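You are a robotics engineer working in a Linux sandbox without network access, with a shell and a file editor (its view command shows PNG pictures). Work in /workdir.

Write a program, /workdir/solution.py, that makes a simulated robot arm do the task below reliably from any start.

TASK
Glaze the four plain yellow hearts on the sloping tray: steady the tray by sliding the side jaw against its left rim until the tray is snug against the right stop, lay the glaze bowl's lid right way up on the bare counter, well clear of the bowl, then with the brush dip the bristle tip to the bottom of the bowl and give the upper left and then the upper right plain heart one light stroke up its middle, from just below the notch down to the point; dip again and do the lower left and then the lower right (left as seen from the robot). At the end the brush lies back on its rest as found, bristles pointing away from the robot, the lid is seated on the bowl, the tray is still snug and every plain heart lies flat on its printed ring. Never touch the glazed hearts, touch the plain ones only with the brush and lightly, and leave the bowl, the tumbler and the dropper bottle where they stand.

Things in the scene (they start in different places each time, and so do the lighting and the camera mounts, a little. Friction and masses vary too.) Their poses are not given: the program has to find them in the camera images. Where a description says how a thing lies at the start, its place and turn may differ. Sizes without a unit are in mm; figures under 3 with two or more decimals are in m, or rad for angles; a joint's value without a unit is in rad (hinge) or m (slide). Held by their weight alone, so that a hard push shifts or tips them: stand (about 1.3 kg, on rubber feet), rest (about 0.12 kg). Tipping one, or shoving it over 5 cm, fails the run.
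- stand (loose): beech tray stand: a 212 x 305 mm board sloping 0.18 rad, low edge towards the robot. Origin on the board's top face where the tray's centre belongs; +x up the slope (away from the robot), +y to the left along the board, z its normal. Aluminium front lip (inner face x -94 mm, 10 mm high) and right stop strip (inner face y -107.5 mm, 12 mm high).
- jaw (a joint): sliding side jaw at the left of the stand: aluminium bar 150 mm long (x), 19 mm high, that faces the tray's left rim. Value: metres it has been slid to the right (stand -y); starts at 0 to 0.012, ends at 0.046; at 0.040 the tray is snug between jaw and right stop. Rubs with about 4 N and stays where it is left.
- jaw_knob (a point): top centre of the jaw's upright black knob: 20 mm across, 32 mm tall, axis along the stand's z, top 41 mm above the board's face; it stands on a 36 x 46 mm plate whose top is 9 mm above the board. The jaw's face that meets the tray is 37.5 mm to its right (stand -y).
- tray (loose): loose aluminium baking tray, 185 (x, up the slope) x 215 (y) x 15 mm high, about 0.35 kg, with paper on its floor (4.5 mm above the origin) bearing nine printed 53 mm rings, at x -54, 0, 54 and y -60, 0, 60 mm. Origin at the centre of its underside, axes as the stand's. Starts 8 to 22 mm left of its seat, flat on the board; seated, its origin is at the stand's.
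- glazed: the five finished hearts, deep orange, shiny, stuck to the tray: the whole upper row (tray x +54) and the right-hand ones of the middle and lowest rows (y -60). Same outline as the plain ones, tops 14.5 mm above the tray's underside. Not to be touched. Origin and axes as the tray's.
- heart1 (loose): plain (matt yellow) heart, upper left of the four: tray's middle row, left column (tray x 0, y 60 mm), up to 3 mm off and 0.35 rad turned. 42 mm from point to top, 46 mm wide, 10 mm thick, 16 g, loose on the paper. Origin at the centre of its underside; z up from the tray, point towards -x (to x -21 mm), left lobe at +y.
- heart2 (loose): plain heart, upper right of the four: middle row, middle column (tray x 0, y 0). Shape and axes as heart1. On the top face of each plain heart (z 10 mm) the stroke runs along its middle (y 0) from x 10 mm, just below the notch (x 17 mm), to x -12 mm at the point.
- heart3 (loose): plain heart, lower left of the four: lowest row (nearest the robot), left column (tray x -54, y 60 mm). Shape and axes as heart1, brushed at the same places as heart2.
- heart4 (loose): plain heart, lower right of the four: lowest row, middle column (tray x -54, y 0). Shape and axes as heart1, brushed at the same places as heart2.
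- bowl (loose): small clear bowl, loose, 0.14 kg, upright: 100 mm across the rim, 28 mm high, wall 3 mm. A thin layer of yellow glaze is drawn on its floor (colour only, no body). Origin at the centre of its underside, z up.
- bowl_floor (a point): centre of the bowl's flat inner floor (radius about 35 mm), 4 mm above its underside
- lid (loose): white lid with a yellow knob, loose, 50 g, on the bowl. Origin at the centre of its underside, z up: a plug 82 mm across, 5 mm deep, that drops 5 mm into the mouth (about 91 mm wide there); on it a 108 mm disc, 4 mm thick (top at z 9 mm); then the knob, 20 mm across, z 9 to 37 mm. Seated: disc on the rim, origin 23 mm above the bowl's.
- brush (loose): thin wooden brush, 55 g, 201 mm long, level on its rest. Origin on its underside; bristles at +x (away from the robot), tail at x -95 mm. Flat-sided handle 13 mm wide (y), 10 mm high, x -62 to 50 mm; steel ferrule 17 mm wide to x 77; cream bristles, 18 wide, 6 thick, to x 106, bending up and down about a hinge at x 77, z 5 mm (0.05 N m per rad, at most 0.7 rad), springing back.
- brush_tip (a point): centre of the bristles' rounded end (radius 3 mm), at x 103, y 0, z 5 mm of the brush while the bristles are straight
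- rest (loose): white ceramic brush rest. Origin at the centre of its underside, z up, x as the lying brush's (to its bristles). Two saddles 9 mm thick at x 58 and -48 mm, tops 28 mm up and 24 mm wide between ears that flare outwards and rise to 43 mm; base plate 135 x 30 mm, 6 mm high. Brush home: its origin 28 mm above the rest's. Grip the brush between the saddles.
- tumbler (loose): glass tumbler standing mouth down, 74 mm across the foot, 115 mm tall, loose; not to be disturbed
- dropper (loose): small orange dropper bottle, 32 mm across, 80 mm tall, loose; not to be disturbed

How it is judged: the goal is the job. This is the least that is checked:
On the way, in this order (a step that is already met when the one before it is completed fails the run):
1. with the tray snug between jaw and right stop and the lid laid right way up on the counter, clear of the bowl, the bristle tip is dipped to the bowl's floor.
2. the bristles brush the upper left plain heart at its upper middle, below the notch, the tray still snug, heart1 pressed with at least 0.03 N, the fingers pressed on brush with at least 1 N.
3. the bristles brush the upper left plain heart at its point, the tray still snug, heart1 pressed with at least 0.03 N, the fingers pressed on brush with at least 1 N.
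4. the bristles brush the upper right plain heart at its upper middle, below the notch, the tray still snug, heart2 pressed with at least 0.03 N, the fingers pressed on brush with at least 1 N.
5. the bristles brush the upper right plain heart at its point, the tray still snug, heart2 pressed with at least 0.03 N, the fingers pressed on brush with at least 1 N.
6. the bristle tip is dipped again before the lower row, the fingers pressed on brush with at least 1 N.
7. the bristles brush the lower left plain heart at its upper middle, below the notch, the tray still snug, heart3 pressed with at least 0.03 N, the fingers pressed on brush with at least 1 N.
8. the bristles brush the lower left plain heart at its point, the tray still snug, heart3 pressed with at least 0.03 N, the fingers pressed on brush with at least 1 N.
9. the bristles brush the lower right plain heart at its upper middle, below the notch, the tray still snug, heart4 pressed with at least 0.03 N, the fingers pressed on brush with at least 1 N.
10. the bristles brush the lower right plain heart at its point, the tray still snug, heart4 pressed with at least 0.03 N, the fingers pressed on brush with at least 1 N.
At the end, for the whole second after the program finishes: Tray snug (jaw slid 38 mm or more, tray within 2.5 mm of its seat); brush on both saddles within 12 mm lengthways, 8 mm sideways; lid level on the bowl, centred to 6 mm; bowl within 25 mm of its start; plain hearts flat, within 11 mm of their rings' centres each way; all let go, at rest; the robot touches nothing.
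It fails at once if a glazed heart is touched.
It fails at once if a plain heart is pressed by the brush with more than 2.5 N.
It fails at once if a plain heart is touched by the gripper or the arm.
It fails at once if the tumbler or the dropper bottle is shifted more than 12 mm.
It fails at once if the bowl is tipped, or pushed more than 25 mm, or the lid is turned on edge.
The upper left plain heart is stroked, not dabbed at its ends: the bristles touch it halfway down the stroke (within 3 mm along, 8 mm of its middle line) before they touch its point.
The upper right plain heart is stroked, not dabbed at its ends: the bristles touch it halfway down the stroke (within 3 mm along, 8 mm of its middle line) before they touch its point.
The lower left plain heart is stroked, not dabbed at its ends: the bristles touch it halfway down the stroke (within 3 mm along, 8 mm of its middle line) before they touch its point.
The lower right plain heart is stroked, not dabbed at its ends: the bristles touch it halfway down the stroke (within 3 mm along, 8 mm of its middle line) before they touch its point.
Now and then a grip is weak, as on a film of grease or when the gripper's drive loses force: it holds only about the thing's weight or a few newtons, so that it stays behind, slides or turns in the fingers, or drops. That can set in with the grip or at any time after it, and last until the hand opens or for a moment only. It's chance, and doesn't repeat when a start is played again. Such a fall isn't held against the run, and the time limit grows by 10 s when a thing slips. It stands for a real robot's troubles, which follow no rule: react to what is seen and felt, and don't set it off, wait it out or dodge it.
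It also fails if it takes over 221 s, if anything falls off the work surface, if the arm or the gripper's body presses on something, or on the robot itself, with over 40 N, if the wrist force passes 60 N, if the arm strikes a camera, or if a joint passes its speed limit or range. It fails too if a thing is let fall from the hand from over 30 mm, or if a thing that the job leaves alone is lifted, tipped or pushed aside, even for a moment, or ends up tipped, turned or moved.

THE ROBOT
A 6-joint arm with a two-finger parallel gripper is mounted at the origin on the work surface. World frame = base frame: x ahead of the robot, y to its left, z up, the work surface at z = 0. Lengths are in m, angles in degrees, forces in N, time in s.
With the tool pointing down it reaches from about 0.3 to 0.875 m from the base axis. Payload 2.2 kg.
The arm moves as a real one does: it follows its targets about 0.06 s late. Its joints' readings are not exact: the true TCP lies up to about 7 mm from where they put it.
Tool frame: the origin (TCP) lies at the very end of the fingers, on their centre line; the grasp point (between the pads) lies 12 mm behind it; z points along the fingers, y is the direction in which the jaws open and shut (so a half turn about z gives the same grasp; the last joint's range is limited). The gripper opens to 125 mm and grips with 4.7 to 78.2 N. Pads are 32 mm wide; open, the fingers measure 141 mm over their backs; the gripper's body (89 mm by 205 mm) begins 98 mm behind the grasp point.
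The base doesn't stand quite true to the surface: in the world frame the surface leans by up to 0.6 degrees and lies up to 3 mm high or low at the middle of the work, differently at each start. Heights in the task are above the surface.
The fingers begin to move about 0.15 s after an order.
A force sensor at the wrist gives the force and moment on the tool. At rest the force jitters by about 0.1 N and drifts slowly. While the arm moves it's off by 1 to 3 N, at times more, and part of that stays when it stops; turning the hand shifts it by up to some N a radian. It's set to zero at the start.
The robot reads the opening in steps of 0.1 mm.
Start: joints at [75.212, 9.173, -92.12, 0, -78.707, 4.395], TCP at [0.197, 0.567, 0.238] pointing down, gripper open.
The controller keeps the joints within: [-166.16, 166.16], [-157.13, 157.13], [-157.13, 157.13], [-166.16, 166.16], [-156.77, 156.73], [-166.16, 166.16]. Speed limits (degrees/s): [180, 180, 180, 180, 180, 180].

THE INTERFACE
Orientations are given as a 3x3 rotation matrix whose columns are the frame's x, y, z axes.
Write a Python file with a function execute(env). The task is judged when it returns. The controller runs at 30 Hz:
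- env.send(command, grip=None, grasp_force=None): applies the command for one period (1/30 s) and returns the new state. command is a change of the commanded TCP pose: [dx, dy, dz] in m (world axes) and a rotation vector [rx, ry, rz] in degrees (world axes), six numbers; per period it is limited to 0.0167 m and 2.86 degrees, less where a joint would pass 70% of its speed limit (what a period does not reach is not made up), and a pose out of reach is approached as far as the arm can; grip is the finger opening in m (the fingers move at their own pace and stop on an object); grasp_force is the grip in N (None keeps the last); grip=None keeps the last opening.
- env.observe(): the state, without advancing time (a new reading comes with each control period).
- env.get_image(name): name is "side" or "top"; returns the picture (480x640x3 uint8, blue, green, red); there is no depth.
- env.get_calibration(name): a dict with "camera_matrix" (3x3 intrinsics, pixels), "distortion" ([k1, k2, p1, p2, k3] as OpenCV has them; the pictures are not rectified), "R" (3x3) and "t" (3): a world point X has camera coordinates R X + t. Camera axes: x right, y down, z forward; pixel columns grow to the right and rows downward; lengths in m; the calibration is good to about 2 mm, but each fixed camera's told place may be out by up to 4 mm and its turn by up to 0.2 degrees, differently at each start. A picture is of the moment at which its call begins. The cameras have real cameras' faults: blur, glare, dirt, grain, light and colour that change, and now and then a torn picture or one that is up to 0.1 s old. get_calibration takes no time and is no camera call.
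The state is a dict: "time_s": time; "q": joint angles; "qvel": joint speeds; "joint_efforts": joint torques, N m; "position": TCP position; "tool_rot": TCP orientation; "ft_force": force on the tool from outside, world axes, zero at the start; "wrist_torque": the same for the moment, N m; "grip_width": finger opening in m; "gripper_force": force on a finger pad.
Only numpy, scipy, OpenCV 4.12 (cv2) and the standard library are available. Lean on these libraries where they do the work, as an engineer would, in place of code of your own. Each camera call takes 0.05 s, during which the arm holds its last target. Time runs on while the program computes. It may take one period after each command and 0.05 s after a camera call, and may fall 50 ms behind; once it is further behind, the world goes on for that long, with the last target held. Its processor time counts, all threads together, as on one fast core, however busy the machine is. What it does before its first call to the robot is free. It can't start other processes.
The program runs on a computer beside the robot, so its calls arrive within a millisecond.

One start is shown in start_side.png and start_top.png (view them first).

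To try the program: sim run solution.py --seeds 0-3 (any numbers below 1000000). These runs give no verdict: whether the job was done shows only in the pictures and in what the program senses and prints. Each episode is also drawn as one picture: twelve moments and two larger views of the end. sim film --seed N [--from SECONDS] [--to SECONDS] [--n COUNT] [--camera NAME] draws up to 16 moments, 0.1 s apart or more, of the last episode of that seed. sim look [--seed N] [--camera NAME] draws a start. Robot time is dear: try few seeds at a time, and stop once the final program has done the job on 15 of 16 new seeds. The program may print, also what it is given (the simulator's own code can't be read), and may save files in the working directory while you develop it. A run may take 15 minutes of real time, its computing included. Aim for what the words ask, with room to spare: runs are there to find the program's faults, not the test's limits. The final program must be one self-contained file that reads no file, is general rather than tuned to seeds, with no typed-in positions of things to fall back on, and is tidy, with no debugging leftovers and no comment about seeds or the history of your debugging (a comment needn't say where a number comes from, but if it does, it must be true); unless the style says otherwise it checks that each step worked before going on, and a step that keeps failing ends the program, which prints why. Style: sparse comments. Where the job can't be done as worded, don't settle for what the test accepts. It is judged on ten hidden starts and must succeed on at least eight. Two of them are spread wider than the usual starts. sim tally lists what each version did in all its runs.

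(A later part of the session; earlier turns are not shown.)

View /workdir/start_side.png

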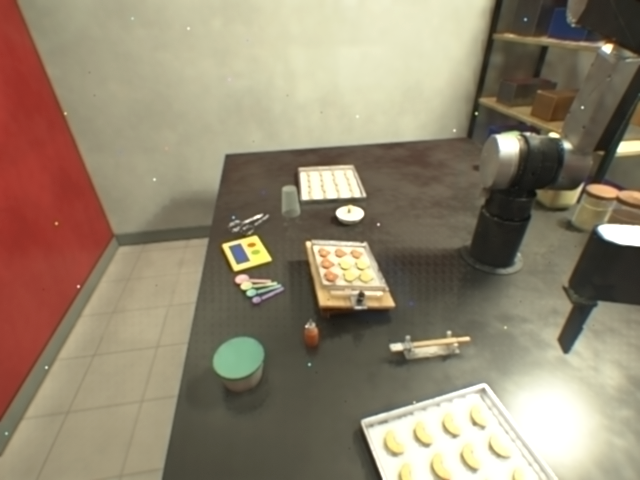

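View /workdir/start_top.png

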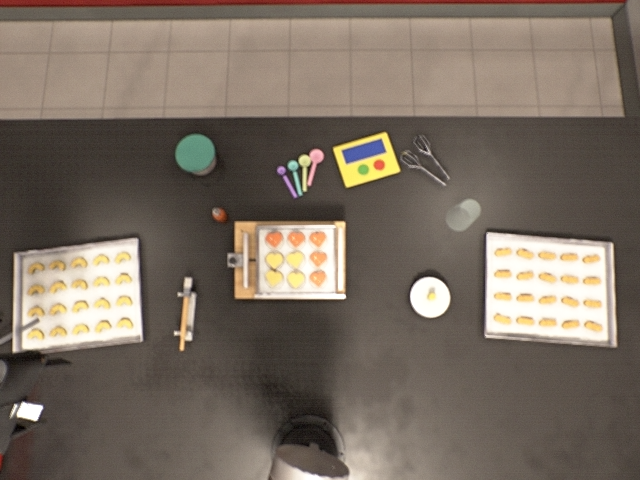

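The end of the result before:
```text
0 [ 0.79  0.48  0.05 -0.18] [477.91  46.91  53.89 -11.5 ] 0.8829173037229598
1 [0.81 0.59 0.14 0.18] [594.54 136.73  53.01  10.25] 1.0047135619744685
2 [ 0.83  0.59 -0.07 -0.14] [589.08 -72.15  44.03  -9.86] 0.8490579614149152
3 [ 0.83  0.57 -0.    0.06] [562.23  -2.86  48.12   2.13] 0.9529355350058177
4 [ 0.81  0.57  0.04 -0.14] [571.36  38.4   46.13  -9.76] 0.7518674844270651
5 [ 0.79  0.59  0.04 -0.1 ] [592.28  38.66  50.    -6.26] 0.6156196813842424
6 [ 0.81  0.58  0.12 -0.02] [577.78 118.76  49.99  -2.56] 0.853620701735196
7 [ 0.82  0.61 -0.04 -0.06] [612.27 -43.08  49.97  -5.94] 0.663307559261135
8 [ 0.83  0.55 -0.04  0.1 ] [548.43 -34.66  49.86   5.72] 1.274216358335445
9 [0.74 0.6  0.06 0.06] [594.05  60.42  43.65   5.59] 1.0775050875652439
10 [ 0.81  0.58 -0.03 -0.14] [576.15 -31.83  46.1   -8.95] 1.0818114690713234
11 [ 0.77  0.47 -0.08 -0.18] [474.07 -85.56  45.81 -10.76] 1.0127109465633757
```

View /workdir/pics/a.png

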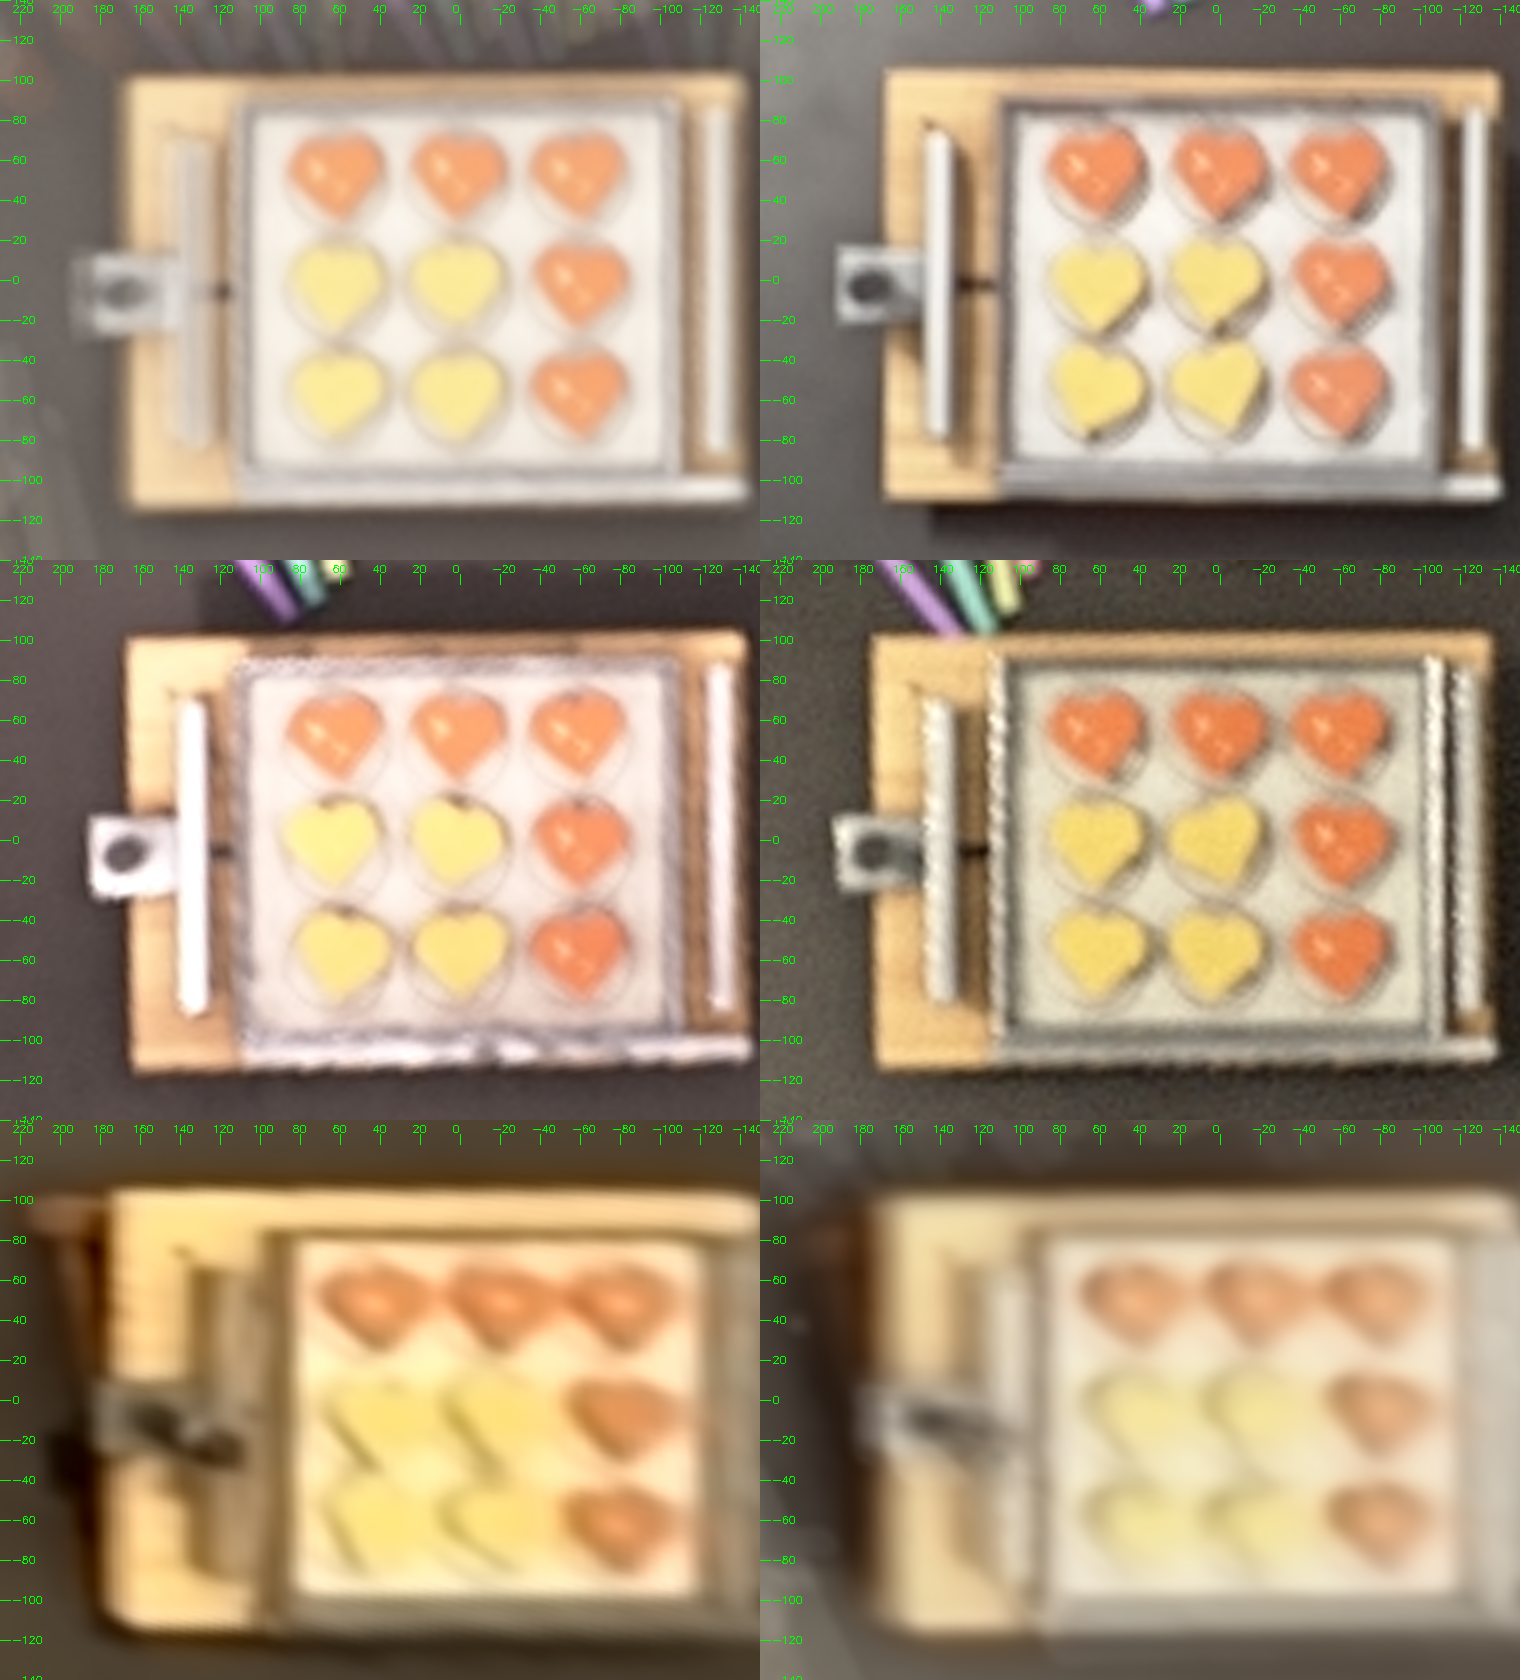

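```bash
cd /workdir; cat > part1.py <<'E'
"""Glaze four hearts: clamp the tray, open the bowl, dip and stroke, put everything back.

Lengths are in mm and angles in rad. Poses are 4x4 matrices in the top camera's version of
the world; the arm is tied to that frame by touch and by looking at the brush it holds.
"""
import cv2
import numpy as np
from scipy.optimize import least_squares
from scipy.spatial.transform import Rotation

cv2.setNumThreads(1)

SLOPE = 0.18
STAND_HEIGHT = 48.0
HEART_TOP = 14.5
PLAIN = [(0, 60), (0, 0), (-54, 60), (-54, 0)]
GLAZED = [(54, 60), (54, 0), (54, -60), (0, -60), (-54, -60)]
JAW_SNUG = 40.0
KNOB_Y = 185.0
LID_SEAT = 23.0
BRUSH_HOME = 28.0
TIP = (103, 0, 5)
UP = np.array([0.0, 0.0, 1.0])


class Failed(Exception):
    """A step could not be completed."""


# ---------------------------------------------------------------- geometry

def pose(x=0.0, y=0.0, z=0.0, yaw=0.0, pitch=0.0, roll=0.0):
    T = np.eye(4)
    T[:3, :3] = Rotation.from_euler("ZYX", [yaw, pitch, roll]).as_matrix()
    T[:3, 3] = x, y, z
    return T


def apply(T, points):
    return np.asarray(points, float) @ T[:3, :3].T + T[:3, 3]


def shifted(T, offset):
    return pose(*offset) @ T


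def heading(T):
    return np.arctan2(-T[0, 1], T[1, 1])


def circle(x, y, radius, n=20):
    a = np.linspace(0, 2 * np.pi, n, endpoint=False)
    return np.c_[x + radius * np.cos(a), y + radius * np.sin(a)]


def rect(x0, x1, y0, y1):
    return np.array([(x0, y0), (x1, y0), (x1, y1), (x0, y1)], float)


def prism(outline, *heights):
    return np.vstack([np.c_[outline, np.full(len(outline), z)] for z in heights])


def solid(name, outline, z0, z1):
    return [(name + " side", prism(outline, z0, z1)), (name, prism(outline, z1))]


def placed(T, parts):
    return [(name, apply(T, points)) for name, points in parts]


# A model is a list of (colour name, corners of a convex part), painted in order.

def heart_model(name):
    halves = [np.vstack([circle(7.5, s * 9.5, 13.5), [(-21, 0)]]) for s in (1, -1)]
    return ([(name + " side", prism(h, 4.5, HEART_TOP)) for h in halves]
            + [(name, prism(h, HEART_TOP)) for h in halves])


BOARD = solid("board", rect(-106, 106, -122, 183), -12, 0)
STOPS = [("stop", prism(rect(-85, 85, -117, -107.5), 0, 12)),
         ("lip", prism(rect(-104, -94, -122, 122), 0, 10))]
TRAY = [("rim", prism(rect(-92.5, 92.5, -107.5, 107.5), 0, 15)),
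        ("paper", prism(rect(-86, 86, -101, 101), 6))]
GLAZED_HEARTS = [p for x, y in GLAZED for p in placed(pose(x, y), heart_model("glazed"))]
PLAIN_HEART = heart_model("plain")
JAW = (solid("bar", rect(-75, 75, -37.5, -27.5), 0, 19) + solid("plate", rect(-18, 18, -28, 18), 3, 9)
       + [("knob", prism(circle(0, 0, 10), 9, 41))])
LID = [("disc", prism(circle(0, 0, 54, 40), 5, 9)), ("knob", prism(circle(0, 0, 10), 9, 37))]
BOWL = [("bowl", np.vstack([prism(circle(0, 0, 38), 0), prism(circle(0, 0, 50), 28)]))]
BRUSH = [("wood", prism(rect(-95, -62, -5, 5), 1, 9)), ("wood", prism(rect(-62, 50, -6.5, 6.5), 0, 10)),
         ("ferrule", prism(rect(50, 77, -8.5, 8.5), 0, 10)), ("bristles", prism(rect(77, 105.5, -9, 9), 2, 8))]
REST = ([("base", prism(rect(-62.5, 72.5, -15, 15), 0, 6))]
        + [("saddle", prism(rect(x - 4.5, x + 4.5, -14, 14), 6, 28)) for x in (58, -48)]
        + [("ear", np.vstack([prism(rect(x - 4.5, x + 4.5, s * 12, s * 16), 28),
                              prism(rect(x - 4.5, x + 4.5, s * 21, s * 25), 43)]))
           for x in (58, -48) for s in (1, -1)])


def stand_pose(x, y, yaw):
    return pose(x, y, STAND_HEIGHT, yaw, -SLOPE)


def tray_model(hearts):
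    return TRAY + GLAZED_HEARTS + [p for x, y, a in hearts for p in placed(pose(x, y, 0, a), PLAIN_HEART)]


def stand_model(x, y, yaw, tray_gap, jaw):
    tray = placed(pose(0, tray_gap), tray_model([(x, y, 0) for x, y in PLAIN]))
    return placed(stand_pose(x, y, yaw), BOARD + STOPS + tray + placed(pose(0, KNOB_Y - jaw), JAW))


# ---------------------------------------------------------------- vision

class Camera:
    def __init__(self, env, name):
        cal = env.get_calibration(name)
        self.env, self.name = env, name
        self.K, self.distortion = np.array(cal["camera_matrix"]), np.array(cal["distortion"])
        self.R, self.t = np.array(cal["R"]), 1000 * np.array(cal["t"])
        self.image = None

    def shoot(self, frames):
        """Average several frames, leaving out each pixel's extremes (torn or stale frames)."""
        stack = np.array([self.env.get_image(self.name) for _ in range(frames)])
        total = stack.sum(0, dtype=np.float32) - stack.max(0) - stack.min(0)
        self.image = total / (frames - 2)

    def project(self, points):
        X = points @ self.R.T + self.t
        x, y = X[..., 0] / X[..., 2], X[..., 1] / X[..., 2]
        k1, k2, p1, p2, k3 = self.distortion
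        r2 = x * x + y * y
        gain = 1 + r2 * (k1 + r2 * (k2 + r2 * k3))
        u = x * gain + 2 * p1 * x * y + p2 * (r2 + 2 * x * x)
        v = y * gain + 2 * p2 * x * y + p1 * (r2 + 2 * y * y)
        return np.stack([u * self.K[0, 0] + self.K[0, 2], v * self.K[1, 1] + self.K[1, 2]], -1)


class Plan:
    """The counter within reach as seen straight from above, on a level plane at a given height."""
    CELL = 3.0
    XS = np.arange(0, 900, CELL)
    YS = np.arange(-720, 720, CELL)
    GRID = np.stack(np.meshgrid(XS, YS, indexing="ij"), -1)

    def __init__(self, camera, height, image=None):
        points = np.dstack([self.GRID, np.full(self.GRID.shape[:2], height)])
        image = camera.image if image is None else image
        self.bgr = cv2.remap(image, camera.project(points).astype(np.float32), None, cv2.INTER_LINEAR,
                             borderMode=cv2.BORDER_REPLICATE)
        blue, _, red = cv2.split(self.bgr)
        self.light = self.bgr.mean(2)
        self.warmth = (red - blue) / (self.light + 60)

    @classmethod
    def template(cls, parts, shades, yaw, reach):
        n = int(reach / cls.CELL)
        out = np.zeros((4 * (2 * n + 1),) * 2, np.float32)
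        for name, points in placed(pose(yaw=yaw), parts):
            cells = (points[:, 1::-1] / cls.CELL + n + 0.5) * 4 - 0.5
            cv2.fillConvexPoly(out, cv2.convexHull(np.rint(cells).astype(np.int32)), shades.get(name, 0.0))
        return cv2.resize(out, None, fx=0.25, fy=0.25, interpolation=cv2.INTER_AREA)

    @staticmethod
    def match(feature, template):
        n = len(template) // 2
        padded = cv2.copyMakeBorder(feature, n, n, n, n, cv2.BORDER_REPLICATE)
        return cv2.matchTemplate(padded, template, cv2.TM_CCOEFF_NORMED)

    @classmethod
    def peak(cls, score):
        at = np.unravel_index(np.argmax(score), score.shape)
        return (score[at], *cls.GRID[at])

    @classmethod
    def distance(cls, point):
        return np.linalg.norm(cls.GRID - np.asarray(point)[:2], axis=2)


class Patch:
    """A piece of one picture to be explained by a model whose colours are fitted as well."""
    FINE = 4

    def __init__(self, camera, parts, focus, margin, backdrop=None):
        self.camera = camera
        self.names = {n: i + 1 for i, n in enumerate(dict.fromkeys(n for n, _ in parts))}
        outlines = [camera.project(points) for _, points in focus]
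        corners = np.vstack(outlines)
        size = np.array(camera.image.shape[1::-1])
        self.origin = np.clip(corners.min(0).astype(int) - margin - 2, 0, size - 8)
        self.w, self.h = np.clip(corners.max(0).astype(int) + margin + 4, self.origin + 8, size) - self.origin
        window = np.s_[self.origin[1]:self.origin[1] + self.h, self.origin[0]:self.origin[0] + self.w]
        mask = np.zeros((self.h, self.w), np.uint8)
        for outline in outlines:
            cv2.fillConvexPoly(mask, cv2.convexHull(np.rint(outline - self.origin).astype(np.int32)), 1)
        self.mask = cv2.dilate(mask, cv2.getStructuringElement(cv2.MORPH_ELLIPSE, (2 * margin + 1,) * 2)) > 0
        self.pixels = camera.image[window][self.mask].astype(float)
        rows, cols = np.indices((self.h * self.FINE, self.w * self.FINE)) // self.FINE
        self.bins = (rows * self.w + cols) * (len(self.names) + 1)
        v, u = np.argwhere(self.mask).T / [[self.h], [self.w]] - 0.5
        self.ground = np.c_[u, v, u * u, u * v, v * v]
        if backdrop is not None:
            self.ground = np.c_[self.ground, backdrop[window][self.mask] / 255]
        self.weights = np.ones((len(self.pixels), 1))
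        self.scale = 1.0

    def coverage(self, parts):
        labels = np.zeros(self.bins.shape, np.uint8)
        uv = self.camera.project(np.vstack([points for _, points in parts]))
        uv = np.rint(((uv - self.origin + 0.5) * self.FINE - 0.5) * 16).astype(np.int32)
        at = 0
        for name, points in parts:
            cv2.fillConvexPoly(labels, cv2.convexHull(uv[at:at + len(points)]), self.names[name], shift=4)
            at += len(points)
        n = len(self.names) + 1
        counts = np.bincount((self.bins + labels).ravel(), minlength=self.h * self.w * n)
        cover = counts.reshape(self.h, self.w, n).astype(np.float32) / self.FINE ** 2
        return cv2.GaussianBlur(cover, (5, 5), 0.8)[self.mask]

    def misfit(self, parts):
        cover = self.coverage(parts)
        A = np.c_[cover, cover[:, :1] * self.ground]
        weighted = A * self.weights
        self.colours = np.linalg.solve(weighted.T @ A + 1e-3 * np.eye(A.shape[1]), weighted.T @ self.pixels)
        return A @ self.colours - self.pixels

    def reweigh(self, parts):
        """Discount what the model cannot explain: glare, shadows, things in front."""
        for _ in range(2):
            error = np.linalg.norm(self.misfit(parts), axis=1, keepdims=True)
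            self.scale = np.median(error) + 2
            self.weights = 1 / (1 + (error / (3 * self.scale)) ** 2)

    def residual(self, parts):
        return (self.misfit(parts) * np.sqrt(self.weights)).ravel() / self.scale

    def colour(self, name):
        return self.colours[self.names[name]]


def fit(cameras, model, start, steps, focus=None, margin=4, backdrops=None, rounds=2):
    """Adjust a model's parameters until it looks like the pictures; steps are about a third of a pixel."""
    values, steps = np.array(start, float), np.array(steps, float)
    for _ in range(rounds):
        parts = model(*values)
        patches = [Patch(c, parts, focus(*values) if focus else parts, margin, backdrops and backdrops[c.name])
                   for c in cameras]
        for patch in patches:
            patch.reweigh(parts)

        def residual(u):
            parts = model(*(values + u * steps))
            return np.concatenate([patch.residual(parts) for patch in patches])

        def jacobian(u):
            return np.array([residual(u + d) - residual(u - d) for d in np.eye(len(u))]).T / 2

        best = least_squares(residual, np.zeros(len(values)), jacobian, x_scale=6.0, ftol=1e-3, max_nfev=7)
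        residual(best.x)
        values = values + best.x * steps
    return values, patches
E
cat > part2.py <<'E'


def find_stand(top):
    """Stand x, y, yaw, the tray's gap to its seat and the jaw's travel."""
    plan = Plan(top, STAND_HEIGHT + HEART_TOP)
    hearts = tray_model([(x, y, 0) for x, y in PLAIN])
    score, x, y, yaw = max(
        (*plan.peak(plan.match(plan.warmth, plan.template(hearts, {"glazed": 1.0, "plain": 0.7}, yaw, 88))), yaw)
        for yaw in np.arange(-0.72, 0.73, 0.06))
    if score < 0.5:
        raise Failed("the tray of hearts is not to be seen")
    x, y, _ = apply(pose(x, y, 0, yaw), (HEART_TOP * SLOPE, -15, 0))
    return fit_stand(top, (x, y, yaw, 15, 6))


def fit_stand(top, start):
    return fit([top], stand_model, start, (1, 1, 0.008, 1, 1), rounds=3)[0]


def fit_hearts(top, tray, hearts):
    hearts = [tuple(h) for h in hearts]
    for i in range(len(hearts)):
        def model(*heart):
            return placed(tray, tray_model(hearts[:i] + [heart] + hearts[i + 1:]))

        def focus(x, y, _):
            return [("", apply(tray, prism(circle(x, y, 24), HEART_TOP)))]

        hearts[i] = tuple(fit([top], model, hearts[i], (1, 1, 0.08), focus, margin=2)[0])
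    return hearts


def align_side(side, tray, hearts):
    """Shift the side camera's picture so that it agrees with the top camera about the hearts."""
    right, down = side.R[:2]

    def model(a, b):
        return placed(shifted(tray, a * right + b * down), tray_model(hearts))

    def focus(a, b):
        return [("", apply(shifted(tray, a * right + b * down), prism(rect(-76, 76, -78, 84), HEART_TOP)))]

    (a, b), _ = fit([side], model, (0, 0), (1, 1), focus, margin=1, rounds=4)
    side.t = side.t + (a, b, 0)
    return a, b


def find_lid(top, height):
    """Centre of the lid if its underside is at the given height."""
    plan = Plan(top, height + 8)
    white = plan.bgr.min(2)
    disc = plan.template(LID[:1], {"disc": 1.0}, 0, 66)
    contrast = cv2.filter2D(white, -1, disc / disc.sum() - (1 - disc) / (1 - disc).sum())
    match = plan.match(white, disc)
    score, x, y = plan.peak(np.where(match > 0.6, match * contrast, 0))
    if score < 15:
        raise Failed("the lid is not to be seen")
    return fit([top], lambda x, y: placed(pose(x, y, height), LID), (x, y), (1, 1))[0]


def resting_model(x, y, yaw):
    return placed(pose(x, y, 0, yaw), REST) + placed(pose(x, y, BRUSH_HOME, yaw), BRUSH)


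def search_brush(plan, yaws, allowed):
    ridges = [f - cv2.medianBlur(np.clip(f, 0, 255).astype(np.uint8), 15) for f in (plan.light, 100 + 100 * plan.warmth)]
    shades = [{"wood": 0.7, "ferrule": 0.7, "bristles": 1.0}, {"wood": 1.0, "bristles": 0.1}]
    found = []
    for yaw in yaws:
        score = sum(plan.match(r, plan.template(BRUSH, s, yaw, 112)) for r, s in zip(ridges, shades))
        found.append((*plan.peak(score * allowed), yaw))
    return max(found)
E
cat > t1.py <<'E'
import pickle,time,sys
exec(open('part1.py').read()+open('part2.py').read())
np.set_printoptions(precision=2,suppress=True,linewidth=170)
class Env:
    def __init__(s,i): s.d=pickle.load(open(f'data/s{i}.pkl','rb'));s.k=0
    def get_calibration(s,n): return s.d[n+'_cal']
    def get_image(s,n): s.k+=1;return s.d[n][s.k%8]
def overlay(cam,parts,c,w,h,k=5):
    u=cam.project(np.array(c,float)).astype(int)-[w//2,h//2]
    im=cv2.resize(cv2.getRectSubPix(np.clip(cam.image,0,255).astype(np.uint8),(w,h),(float(u[0]+(w-1)/2),float(u[1]+(h-1)/2))),None,fx=k,fy=k,interpolation=cv2.INTER_CUBIC)
    for n,p in parts:
        if 'side' in n: continue
        cv2.polylines(im,[cv2.convexHull(np.rint((cam.project(p)-u+.5)*k-.5).astype(np.int32))],True,(255,60,0),1)
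    return im
if __name__=='__main__':
  A=[];B=[]
  for i in range(12):
    e=Env(i);top,side=Camera(e,'top'),Camera(e,'side');top.shoot(8);side.shoot(8)
    t=[time.process_time()];tk=lambda:t.append(time.process_time())
    s=find_stand(top);tk();tray=stand_pose(*s[:3])@pose(0,s[3])
    H=fit_hearts(top,tray,[(x,y,0) for x,y in PLAIN]);tk()
    ab=align_side(side,tray,H);tk()
    l=find_lid(top,23);tk()
    b=search_brush(Plan(top,35),np.arange(-.75,.76,.06),Plan.distance(s)>150);tk()
    b2,_=fit([top],resting_model,b[1:],(1,1,.01));tk()
    b3,_=fit([side],resting_model,b2,(1,1,.01))
    print(i,s*[1,1,57.3,1,1],np.array(ab),l,np.array(b),b2*[1,1,57.3],(b3-b2)*[1,1,57.3],np.diff(t));print('    ',(np.array(H)-np.c_[PLAIN,[0]*4]).ravel())
    m=placed(stand_pose(*s[:3]),BOARD+STOPS+placed(pose(0,KNOB_Y-s[4]),JAW))+placed(tray,tray_model(H))
    A.append(overlay(top,m,apply(tray,(0,30,0)),140,100,4))
    B.append(np.hstack([overlay(top,resting_model(*b2),(*b2[:2],30),40,90,4),overlay(side,resting_model(*b2),(*b2[:2],20),105,90,4)]))
  cv2.imwrite('pics/a.png',np.vstack([np.hstack(A[k:k+3]) for k in range(0,12,3)]))
  cv2.imwrite('pics/b.png',np.vstack([np.hstack(B[k:k+3]) for k in range(0,12,3)]))
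E
OMP_NUM_THREADS=1 OPENBLAS_NUM_THREADS=1 python3 t1.py
```

View /workdir/pics/a.png

View /workdir/pics/b.png

```text
0 [471.43  32.06 -11.14  15.86   4.08] [ 3.14 -4.35] [ 561.76 -310.5 ] [  1.36 387.   297.    -0.03] [386.15 296.83  -0.43] [-2.07 -2.23  0.9 ] [0.74 0.22 0.14 0.07 0.34 0.06]
     [ 4.64  1.73  0.22 -0.74  0.09  0.16  2.04 -0.73 -0.34 -0.12  0.71  0.01]
1 [592.95 118.6   10.26  19.41   3.03] [-3.65 -7.02] [ 618.64 -317.48] [  1.   366.   378.    -0.33] [366.41 377.64 -18.7 ] [1.85 0.05 1.16] [0.79 0.26 0.12 0.07 0.34 0.04]
     [-2.83  0.7  -0.05  1.   -2.28 -0.23 -0.61 -1.48  0.06 -1.27 -1.04  0.3 ]
2 [582.75 -81.11  -9.49   8.81   9.1 ] [-0.25  0.78] [ 449.05 -324.64] [  1.5  426.   261.     0.03] [424.9  260.64   1.29] [0.56 0.74 0.11] [0.73 0.2  0.09 0.07 0.33 0.06]
     [-0.02  0.02 -0.    0.75  2.3   0.3   0.    0.    0.    0.61  5.43 -0.13]
3 [559.54 -16.76   2.22  13.44   6.95] [ 2.21 -1.26] [ 458.88 -355.45] [  0.98 450.   405.    -0.15] [448.93 406.36  -7.53] [0.8  4.52 0.11] [0.54 0.14 0.07 0.05 0.22 0.05]
     [-1.81 -0.46  0.09  0.    0.    0.    2.26  2.2  -0.41  3.29  0.28  0.3 ]
4 [559.73  18.06  -9.66  21.38  -3.03] [-3.29 -4.13] [ 491.81 -311.68] [  1.14 489.   396.    -0.03] [486.98 396.92  -0.54] [-1.19  3.67  1.49] [0.79 0.17 0.13 0.07 0.22 0.05]
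     [ 1.68  1.99 -0.    3.15  3.37  0.34  3.53 -1.38  0.1   3.54  0.88  0.02]
5 [585.49  27.68  -5.35  11.8   11.48] [-1.48  0.68] [ 504. -315.] [  0.93 483.   255.     0.21] [484.01 256.84  11.54] [-1.5  -3.9   0.92] [0.68 0.19 0.11 0.06 0.29 0.06]
     [ 4.61  0.03 -0.08  4.43  2.01 -0.07  0.63  0.2   0.01 -0.84  1.99  0.05]
6 [571.5  101.09  -2.81  18.75   1.78] [-1.31 -4.95] [ 473.99 -315.46] [  0.84 429.   411.     0.33] [429.97 410.47  18.34] [1.36 4.37 0.5 ] [0.81 0.22 0.11 0.06 0.29 0.05]
     [-0.67 -4.48 -0.39  4.08  0.68 -0.36  0.15  1.05 -0.03 -0.84 -2.63  0.08]
7 [607.27 -50.49  -6.15   8.4   11.7 ] [-1.84 -0.27] [ 601.02 -307.17] [  1.55 426.   297.    -0.09] [428.08 296.14  -5.73] [ 0.01 -3.39  0.51] [0.79 0.18 0.09 0.06 0.31 0.07]
     [-1.   -0.95 -0.05 -1.9   0.87  0.13  0.   -0.   -0.   -1.04 -0.76 -0.05]
8 [545.1  -52.2    6.53  17.3    8.43] [-1.98  2.2 ] [ 534.18 -381.98] [  1.25 486.   363.    -0.03] [484.07 362.23  -0.95] [-6.08 -7.52  1.11] [0.9  0.18 0.12 0.06 0.3  0.06]
     [ 1.46 -1.03 -0.13 -0.22  1.47 -0.07  2.66  1.41  0.25 -0.1  -1.11 -0.23]
9 [591.35  41.61   6.31  17.93   3.73] [3.4  2.39] [ 440.97 -336.05] [  0.48 768.   276.     0.15] [771.59 277.7   12.38] [ 2.49 -2.78 -0.34] [0.78 0.25 0.11 0.06 0.28 0.06]
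     [ 1.67 -1.07 -0.38  2.89  0.76 -0.09  2.09 -2.73 -0.26  2.74  3.08  0.3 ]
10 [568.52 -48.5   -7.99  18.32   2.22] [ 2.51 -2.38] [ 517.78 -279.52] [  1.3  471.   378.    -0.27] [470.68 378.68 -14.76] [-1.76  1.95  1.59] [0.71 0.2  0.09 0.06 0.29 0.04]
     [ 3.56  0.97  0.04  2.06  0.77 -0.22  2.5  -2.19 -0.24  2.34 -0.85  0.  ]
11 [461.41 -97.09 -10.69  11.88   3.25] [-9.8  -3.81] [ 480.65 -336.04] [  0.9  375.   411.     0.09] [375.03 408.65   5.89] [0.05 4.41 2.01] [1.   0.24 0.12 0.06 0.25 0.04]
     [ 3.91  0.23  0.13  2.62 -0.11  0.12  3.41  2.78  0.42  2.13  1.29 -0.11]
```

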